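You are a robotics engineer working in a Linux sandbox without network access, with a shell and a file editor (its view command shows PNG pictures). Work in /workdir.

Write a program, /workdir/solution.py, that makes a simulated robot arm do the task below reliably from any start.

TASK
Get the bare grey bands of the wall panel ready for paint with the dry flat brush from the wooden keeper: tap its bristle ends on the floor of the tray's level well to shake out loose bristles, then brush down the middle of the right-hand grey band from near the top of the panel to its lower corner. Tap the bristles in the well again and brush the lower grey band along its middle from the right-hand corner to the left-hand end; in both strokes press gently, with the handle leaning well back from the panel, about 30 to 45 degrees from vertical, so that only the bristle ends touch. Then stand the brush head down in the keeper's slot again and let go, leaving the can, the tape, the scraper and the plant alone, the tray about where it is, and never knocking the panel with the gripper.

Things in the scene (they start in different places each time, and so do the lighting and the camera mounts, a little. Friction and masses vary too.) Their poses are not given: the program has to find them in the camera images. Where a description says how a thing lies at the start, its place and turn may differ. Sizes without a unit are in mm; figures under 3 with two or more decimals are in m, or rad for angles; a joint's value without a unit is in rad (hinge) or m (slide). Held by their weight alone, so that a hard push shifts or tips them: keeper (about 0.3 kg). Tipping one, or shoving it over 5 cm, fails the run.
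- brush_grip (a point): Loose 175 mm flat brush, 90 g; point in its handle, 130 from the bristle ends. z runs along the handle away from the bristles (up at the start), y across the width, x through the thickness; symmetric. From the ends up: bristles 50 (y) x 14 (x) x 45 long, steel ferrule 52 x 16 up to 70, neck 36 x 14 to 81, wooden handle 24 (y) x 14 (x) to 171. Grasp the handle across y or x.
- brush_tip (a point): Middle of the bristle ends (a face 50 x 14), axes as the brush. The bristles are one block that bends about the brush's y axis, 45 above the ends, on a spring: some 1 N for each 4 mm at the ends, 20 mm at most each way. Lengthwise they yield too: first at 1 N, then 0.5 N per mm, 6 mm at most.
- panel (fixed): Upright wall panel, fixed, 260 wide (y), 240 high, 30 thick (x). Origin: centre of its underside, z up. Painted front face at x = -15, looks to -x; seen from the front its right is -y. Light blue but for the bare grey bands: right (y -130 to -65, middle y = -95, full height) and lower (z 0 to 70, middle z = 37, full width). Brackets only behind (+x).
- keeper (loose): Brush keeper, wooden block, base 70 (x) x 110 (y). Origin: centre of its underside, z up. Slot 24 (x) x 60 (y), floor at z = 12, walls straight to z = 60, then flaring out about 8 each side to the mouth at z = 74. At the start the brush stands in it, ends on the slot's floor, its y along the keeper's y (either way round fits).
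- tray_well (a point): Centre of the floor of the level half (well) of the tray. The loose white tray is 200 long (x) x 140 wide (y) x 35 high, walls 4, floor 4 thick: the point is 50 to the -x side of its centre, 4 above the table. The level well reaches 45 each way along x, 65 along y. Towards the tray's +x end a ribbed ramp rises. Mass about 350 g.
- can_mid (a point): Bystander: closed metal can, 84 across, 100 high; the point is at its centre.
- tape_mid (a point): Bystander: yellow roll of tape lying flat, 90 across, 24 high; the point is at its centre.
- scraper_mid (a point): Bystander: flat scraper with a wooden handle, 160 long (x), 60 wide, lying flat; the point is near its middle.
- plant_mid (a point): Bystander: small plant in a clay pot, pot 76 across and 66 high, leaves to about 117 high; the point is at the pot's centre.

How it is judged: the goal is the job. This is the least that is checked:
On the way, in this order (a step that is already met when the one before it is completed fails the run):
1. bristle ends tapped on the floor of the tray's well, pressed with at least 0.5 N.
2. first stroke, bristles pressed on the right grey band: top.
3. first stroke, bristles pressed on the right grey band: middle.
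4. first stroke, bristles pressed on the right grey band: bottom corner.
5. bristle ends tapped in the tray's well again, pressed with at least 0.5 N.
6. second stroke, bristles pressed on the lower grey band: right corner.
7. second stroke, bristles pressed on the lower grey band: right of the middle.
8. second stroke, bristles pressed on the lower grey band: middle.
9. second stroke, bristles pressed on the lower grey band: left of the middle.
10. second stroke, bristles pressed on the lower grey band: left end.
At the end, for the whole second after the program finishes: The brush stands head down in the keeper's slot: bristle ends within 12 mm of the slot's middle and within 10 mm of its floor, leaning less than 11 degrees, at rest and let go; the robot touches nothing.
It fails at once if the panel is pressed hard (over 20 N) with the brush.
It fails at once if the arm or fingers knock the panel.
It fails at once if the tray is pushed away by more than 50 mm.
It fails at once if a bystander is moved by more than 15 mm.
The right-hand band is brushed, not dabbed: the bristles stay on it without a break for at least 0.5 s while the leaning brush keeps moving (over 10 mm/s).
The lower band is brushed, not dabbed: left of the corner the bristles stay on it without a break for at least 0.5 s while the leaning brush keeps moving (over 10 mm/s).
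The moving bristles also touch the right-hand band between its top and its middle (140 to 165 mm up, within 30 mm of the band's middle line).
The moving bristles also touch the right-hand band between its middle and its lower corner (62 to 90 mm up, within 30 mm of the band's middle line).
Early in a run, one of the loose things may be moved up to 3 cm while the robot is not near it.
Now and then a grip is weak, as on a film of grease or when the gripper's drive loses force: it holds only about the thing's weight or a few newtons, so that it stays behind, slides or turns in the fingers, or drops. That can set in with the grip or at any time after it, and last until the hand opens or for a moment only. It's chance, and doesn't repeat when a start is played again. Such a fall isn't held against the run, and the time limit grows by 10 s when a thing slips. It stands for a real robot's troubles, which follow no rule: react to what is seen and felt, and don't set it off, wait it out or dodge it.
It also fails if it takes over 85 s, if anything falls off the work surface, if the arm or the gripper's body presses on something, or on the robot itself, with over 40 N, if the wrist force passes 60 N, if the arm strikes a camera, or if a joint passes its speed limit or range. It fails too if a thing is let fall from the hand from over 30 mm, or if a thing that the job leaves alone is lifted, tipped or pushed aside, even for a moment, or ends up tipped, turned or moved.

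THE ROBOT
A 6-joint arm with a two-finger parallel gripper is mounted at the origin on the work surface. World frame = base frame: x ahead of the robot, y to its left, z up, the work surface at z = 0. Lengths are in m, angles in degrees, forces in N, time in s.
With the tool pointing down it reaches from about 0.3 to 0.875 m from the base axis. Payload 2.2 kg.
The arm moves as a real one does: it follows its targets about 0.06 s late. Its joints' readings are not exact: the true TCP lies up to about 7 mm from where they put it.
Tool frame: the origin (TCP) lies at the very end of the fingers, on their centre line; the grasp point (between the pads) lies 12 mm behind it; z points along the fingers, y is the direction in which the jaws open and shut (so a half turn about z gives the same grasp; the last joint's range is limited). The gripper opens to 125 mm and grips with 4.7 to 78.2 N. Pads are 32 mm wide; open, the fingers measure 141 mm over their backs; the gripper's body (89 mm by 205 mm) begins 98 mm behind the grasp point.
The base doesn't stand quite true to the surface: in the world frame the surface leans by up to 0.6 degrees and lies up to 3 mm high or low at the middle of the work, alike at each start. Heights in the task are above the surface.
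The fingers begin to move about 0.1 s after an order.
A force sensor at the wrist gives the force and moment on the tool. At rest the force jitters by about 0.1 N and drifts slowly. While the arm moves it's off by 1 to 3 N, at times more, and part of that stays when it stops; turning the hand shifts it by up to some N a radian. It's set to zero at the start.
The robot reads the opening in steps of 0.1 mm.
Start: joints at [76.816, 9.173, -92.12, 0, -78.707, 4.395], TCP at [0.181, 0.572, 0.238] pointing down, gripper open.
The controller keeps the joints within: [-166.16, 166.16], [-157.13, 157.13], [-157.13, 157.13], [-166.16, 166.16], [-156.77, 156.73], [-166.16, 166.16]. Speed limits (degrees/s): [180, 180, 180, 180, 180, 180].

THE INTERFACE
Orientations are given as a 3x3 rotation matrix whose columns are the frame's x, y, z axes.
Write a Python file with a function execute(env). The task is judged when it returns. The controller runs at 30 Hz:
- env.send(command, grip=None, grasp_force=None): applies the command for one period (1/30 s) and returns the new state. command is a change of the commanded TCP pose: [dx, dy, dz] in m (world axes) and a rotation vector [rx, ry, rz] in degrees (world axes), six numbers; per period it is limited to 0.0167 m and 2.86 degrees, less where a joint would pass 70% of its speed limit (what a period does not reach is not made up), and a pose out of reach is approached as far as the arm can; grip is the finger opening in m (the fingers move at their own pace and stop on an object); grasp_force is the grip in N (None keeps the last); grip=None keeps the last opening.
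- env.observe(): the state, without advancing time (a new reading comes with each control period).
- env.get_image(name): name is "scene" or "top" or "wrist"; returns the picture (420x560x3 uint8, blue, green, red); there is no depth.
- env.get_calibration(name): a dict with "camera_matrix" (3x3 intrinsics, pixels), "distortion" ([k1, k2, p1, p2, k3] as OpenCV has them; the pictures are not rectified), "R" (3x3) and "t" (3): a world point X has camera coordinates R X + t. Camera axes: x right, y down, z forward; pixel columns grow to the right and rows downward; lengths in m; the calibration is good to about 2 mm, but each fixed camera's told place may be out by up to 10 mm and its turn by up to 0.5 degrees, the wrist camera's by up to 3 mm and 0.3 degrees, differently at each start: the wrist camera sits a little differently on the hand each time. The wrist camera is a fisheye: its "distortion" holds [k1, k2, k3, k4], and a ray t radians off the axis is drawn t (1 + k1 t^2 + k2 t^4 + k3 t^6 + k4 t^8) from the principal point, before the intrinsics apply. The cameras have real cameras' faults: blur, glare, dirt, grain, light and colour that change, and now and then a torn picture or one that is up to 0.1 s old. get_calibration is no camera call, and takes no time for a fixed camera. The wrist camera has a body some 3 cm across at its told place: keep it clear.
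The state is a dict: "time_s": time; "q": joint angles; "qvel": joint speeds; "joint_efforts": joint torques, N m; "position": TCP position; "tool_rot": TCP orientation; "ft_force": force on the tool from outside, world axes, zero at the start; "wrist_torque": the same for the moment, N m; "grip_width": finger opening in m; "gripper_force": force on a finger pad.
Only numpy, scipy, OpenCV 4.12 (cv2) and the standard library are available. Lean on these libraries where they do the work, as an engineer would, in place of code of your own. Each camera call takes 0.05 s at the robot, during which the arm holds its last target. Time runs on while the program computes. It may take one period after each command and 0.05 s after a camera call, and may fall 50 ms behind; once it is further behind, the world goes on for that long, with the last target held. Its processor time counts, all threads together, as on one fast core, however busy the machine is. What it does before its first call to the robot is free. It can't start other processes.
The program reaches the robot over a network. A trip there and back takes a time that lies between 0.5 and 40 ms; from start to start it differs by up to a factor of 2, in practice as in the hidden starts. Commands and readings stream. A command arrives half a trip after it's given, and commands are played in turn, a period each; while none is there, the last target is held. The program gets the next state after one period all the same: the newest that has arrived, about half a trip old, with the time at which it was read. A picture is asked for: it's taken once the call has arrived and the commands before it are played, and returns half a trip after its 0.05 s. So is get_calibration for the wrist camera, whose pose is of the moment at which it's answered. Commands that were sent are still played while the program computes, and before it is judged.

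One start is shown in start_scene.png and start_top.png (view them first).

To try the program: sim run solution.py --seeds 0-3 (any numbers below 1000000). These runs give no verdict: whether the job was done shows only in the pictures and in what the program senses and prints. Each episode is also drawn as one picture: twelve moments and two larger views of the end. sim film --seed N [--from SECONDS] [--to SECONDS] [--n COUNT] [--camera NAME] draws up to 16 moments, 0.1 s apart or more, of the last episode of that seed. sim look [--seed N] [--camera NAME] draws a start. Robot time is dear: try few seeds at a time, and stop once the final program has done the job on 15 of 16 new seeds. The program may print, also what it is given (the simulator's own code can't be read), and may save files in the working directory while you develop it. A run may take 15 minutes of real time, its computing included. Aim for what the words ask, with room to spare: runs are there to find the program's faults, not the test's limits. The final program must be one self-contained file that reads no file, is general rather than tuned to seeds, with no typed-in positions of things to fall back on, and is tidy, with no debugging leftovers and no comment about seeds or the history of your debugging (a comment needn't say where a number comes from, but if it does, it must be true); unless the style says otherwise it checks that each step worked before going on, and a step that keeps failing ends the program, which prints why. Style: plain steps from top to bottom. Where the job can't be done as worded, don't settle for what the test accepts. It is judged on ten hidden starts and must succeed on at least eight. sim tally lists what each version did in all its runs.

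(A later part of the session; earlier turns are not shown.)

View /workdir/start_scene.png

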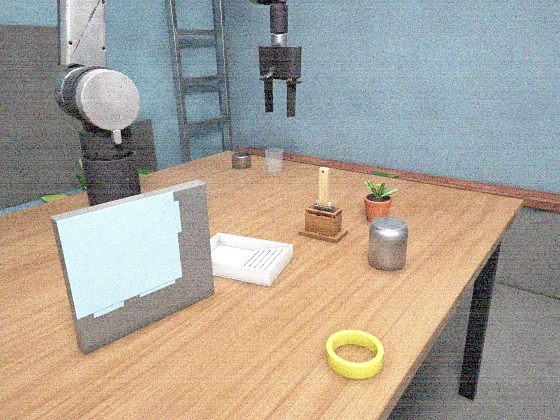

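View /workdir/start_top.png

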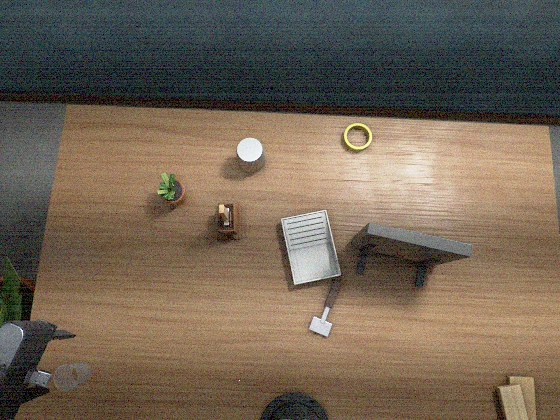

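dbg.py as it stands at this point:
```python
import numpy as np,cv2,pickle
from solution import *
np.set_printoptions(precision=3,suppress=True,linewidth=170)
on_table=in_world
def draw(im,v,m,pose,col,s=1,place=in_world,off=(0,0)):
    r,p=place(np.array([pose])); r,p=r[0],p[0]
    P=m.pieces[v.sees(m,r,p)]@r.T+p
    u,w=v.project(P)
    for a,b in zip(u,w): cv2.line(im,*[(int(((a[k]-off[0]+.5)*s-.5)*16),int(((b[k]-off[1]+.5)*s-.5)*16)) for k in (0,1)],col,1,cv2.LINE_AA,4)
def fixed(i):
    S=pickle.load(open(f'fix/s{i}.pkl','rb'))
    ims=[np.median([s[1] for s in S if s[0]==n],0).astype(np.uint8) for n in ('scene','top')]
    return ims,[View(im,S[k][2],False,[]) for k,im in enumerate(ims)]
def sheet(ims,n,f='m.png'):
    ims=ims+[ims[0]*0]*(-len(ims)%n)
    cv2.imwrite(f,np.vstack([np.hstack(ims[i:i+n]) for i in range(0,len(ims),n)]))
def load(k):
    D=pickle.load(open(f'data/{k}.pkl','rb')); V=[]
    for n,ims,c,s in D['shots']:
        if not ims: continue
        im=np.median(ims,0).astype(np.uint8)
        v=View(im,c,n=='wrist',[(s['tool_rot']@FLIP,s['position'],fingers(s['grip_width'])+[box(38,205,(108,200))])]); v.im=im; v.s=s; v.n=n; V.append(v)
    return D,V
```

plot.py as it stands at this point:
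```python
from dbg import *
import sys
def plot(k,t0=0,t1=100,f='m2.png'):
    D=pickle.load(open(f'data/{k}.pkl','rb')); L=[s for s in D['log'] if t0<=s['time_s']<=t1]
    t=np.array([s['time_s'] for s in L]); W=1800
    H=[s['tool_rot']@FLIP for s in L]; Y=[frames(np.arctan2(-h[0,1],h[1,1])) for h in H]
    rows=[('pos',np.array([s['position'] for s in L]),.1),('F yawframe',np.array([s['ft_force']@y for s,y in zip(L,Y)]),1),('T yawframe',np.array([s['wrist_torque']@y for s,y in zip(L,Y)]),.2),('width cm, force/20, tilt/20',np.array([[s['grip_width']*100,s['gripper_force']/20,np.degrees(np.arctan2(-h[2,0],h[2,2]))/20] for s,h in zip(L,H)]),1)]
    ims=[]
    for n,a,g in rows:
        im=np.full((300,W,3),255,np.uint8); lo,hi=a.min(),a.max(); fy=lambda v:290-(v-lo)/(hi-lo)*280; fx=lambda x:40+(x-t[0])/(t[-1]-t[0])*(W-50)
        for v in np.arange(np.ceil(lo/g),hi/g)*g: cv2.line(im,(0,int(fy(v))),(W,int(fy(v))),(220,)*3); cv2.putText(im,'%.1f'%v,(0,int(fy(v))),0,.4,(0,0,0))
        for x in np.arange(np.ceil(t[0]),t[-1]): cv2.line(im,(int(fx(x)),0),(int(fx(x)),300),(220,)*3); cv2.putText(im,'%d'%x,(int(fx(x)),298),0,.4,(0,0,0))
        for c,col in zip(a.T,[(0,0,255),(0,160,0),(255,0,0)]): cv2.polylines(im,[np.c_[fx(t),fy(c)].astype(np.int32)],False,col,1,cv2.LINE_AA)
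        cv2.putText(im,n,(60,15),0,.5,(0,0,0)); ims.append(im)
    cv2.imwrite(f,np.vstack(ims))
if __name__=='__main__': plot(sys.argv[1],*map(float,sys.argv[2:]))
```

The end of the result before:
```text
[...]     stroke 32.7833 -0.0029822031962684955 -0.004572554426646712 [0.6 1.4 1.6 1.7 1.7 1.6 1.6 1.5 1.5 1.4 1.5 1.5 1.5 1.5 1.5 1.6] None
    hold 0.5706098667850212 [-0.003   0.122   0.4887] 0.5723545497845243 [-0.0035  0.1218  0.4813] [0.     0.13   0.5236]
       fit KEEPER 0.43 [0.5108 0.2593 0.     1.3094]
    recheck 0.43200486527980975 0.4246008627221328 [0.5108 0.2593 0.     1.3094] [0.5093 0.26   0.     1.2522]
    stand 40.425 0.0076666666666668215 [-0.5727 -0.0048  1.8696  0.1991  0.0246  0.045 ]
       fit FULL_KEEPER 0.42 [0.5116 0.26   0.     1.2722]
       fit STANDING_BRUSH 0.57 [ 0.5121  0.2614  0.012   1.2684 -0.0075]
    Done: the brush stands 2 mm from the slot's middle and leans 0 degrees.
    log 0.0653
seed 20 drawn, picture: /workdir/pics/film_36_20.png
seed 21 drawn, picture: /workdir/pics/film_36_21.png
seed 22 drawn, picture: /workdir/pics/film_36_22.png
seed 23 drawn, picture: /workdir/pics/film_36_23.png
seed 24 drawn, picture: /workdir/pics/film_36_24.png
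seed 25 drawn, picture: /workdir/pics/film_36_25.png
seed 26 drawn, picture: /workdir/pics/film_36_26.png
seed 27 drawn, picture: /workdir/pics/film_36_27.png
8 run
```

```bash
cd /workdir; python3 -c "
from dbg import *
D,V=load('0.0581'); a=[v.im for v in V]
D,V=load('0.1503'); a+=[V[0].im,V[3].im]
D,V=load('0.0481'); a+=[v.im for v in V[4:]]
print([(v.n,v.s['time_s']) for v in V])
sheet(a,4)"; python3 plot.py 0.0481 8 40
```

View /workdir/m.png

View /workdir/m2.png

```text
[('top', 0.1667), ('scene', 0.3333), ('wrist', 3.875), ('wrist', 6.0917), ('wrist', 7.9583), ('wrist', 12.7167), ('scene', 21.5833), ('wrist', 24.0), ('wrist', 28.8833), ('wrist', 30.1667), ('wrist', 34.775), ('scene', 56.0167), ('wrist', 62.1), ('wrist', 63.3833)]
```

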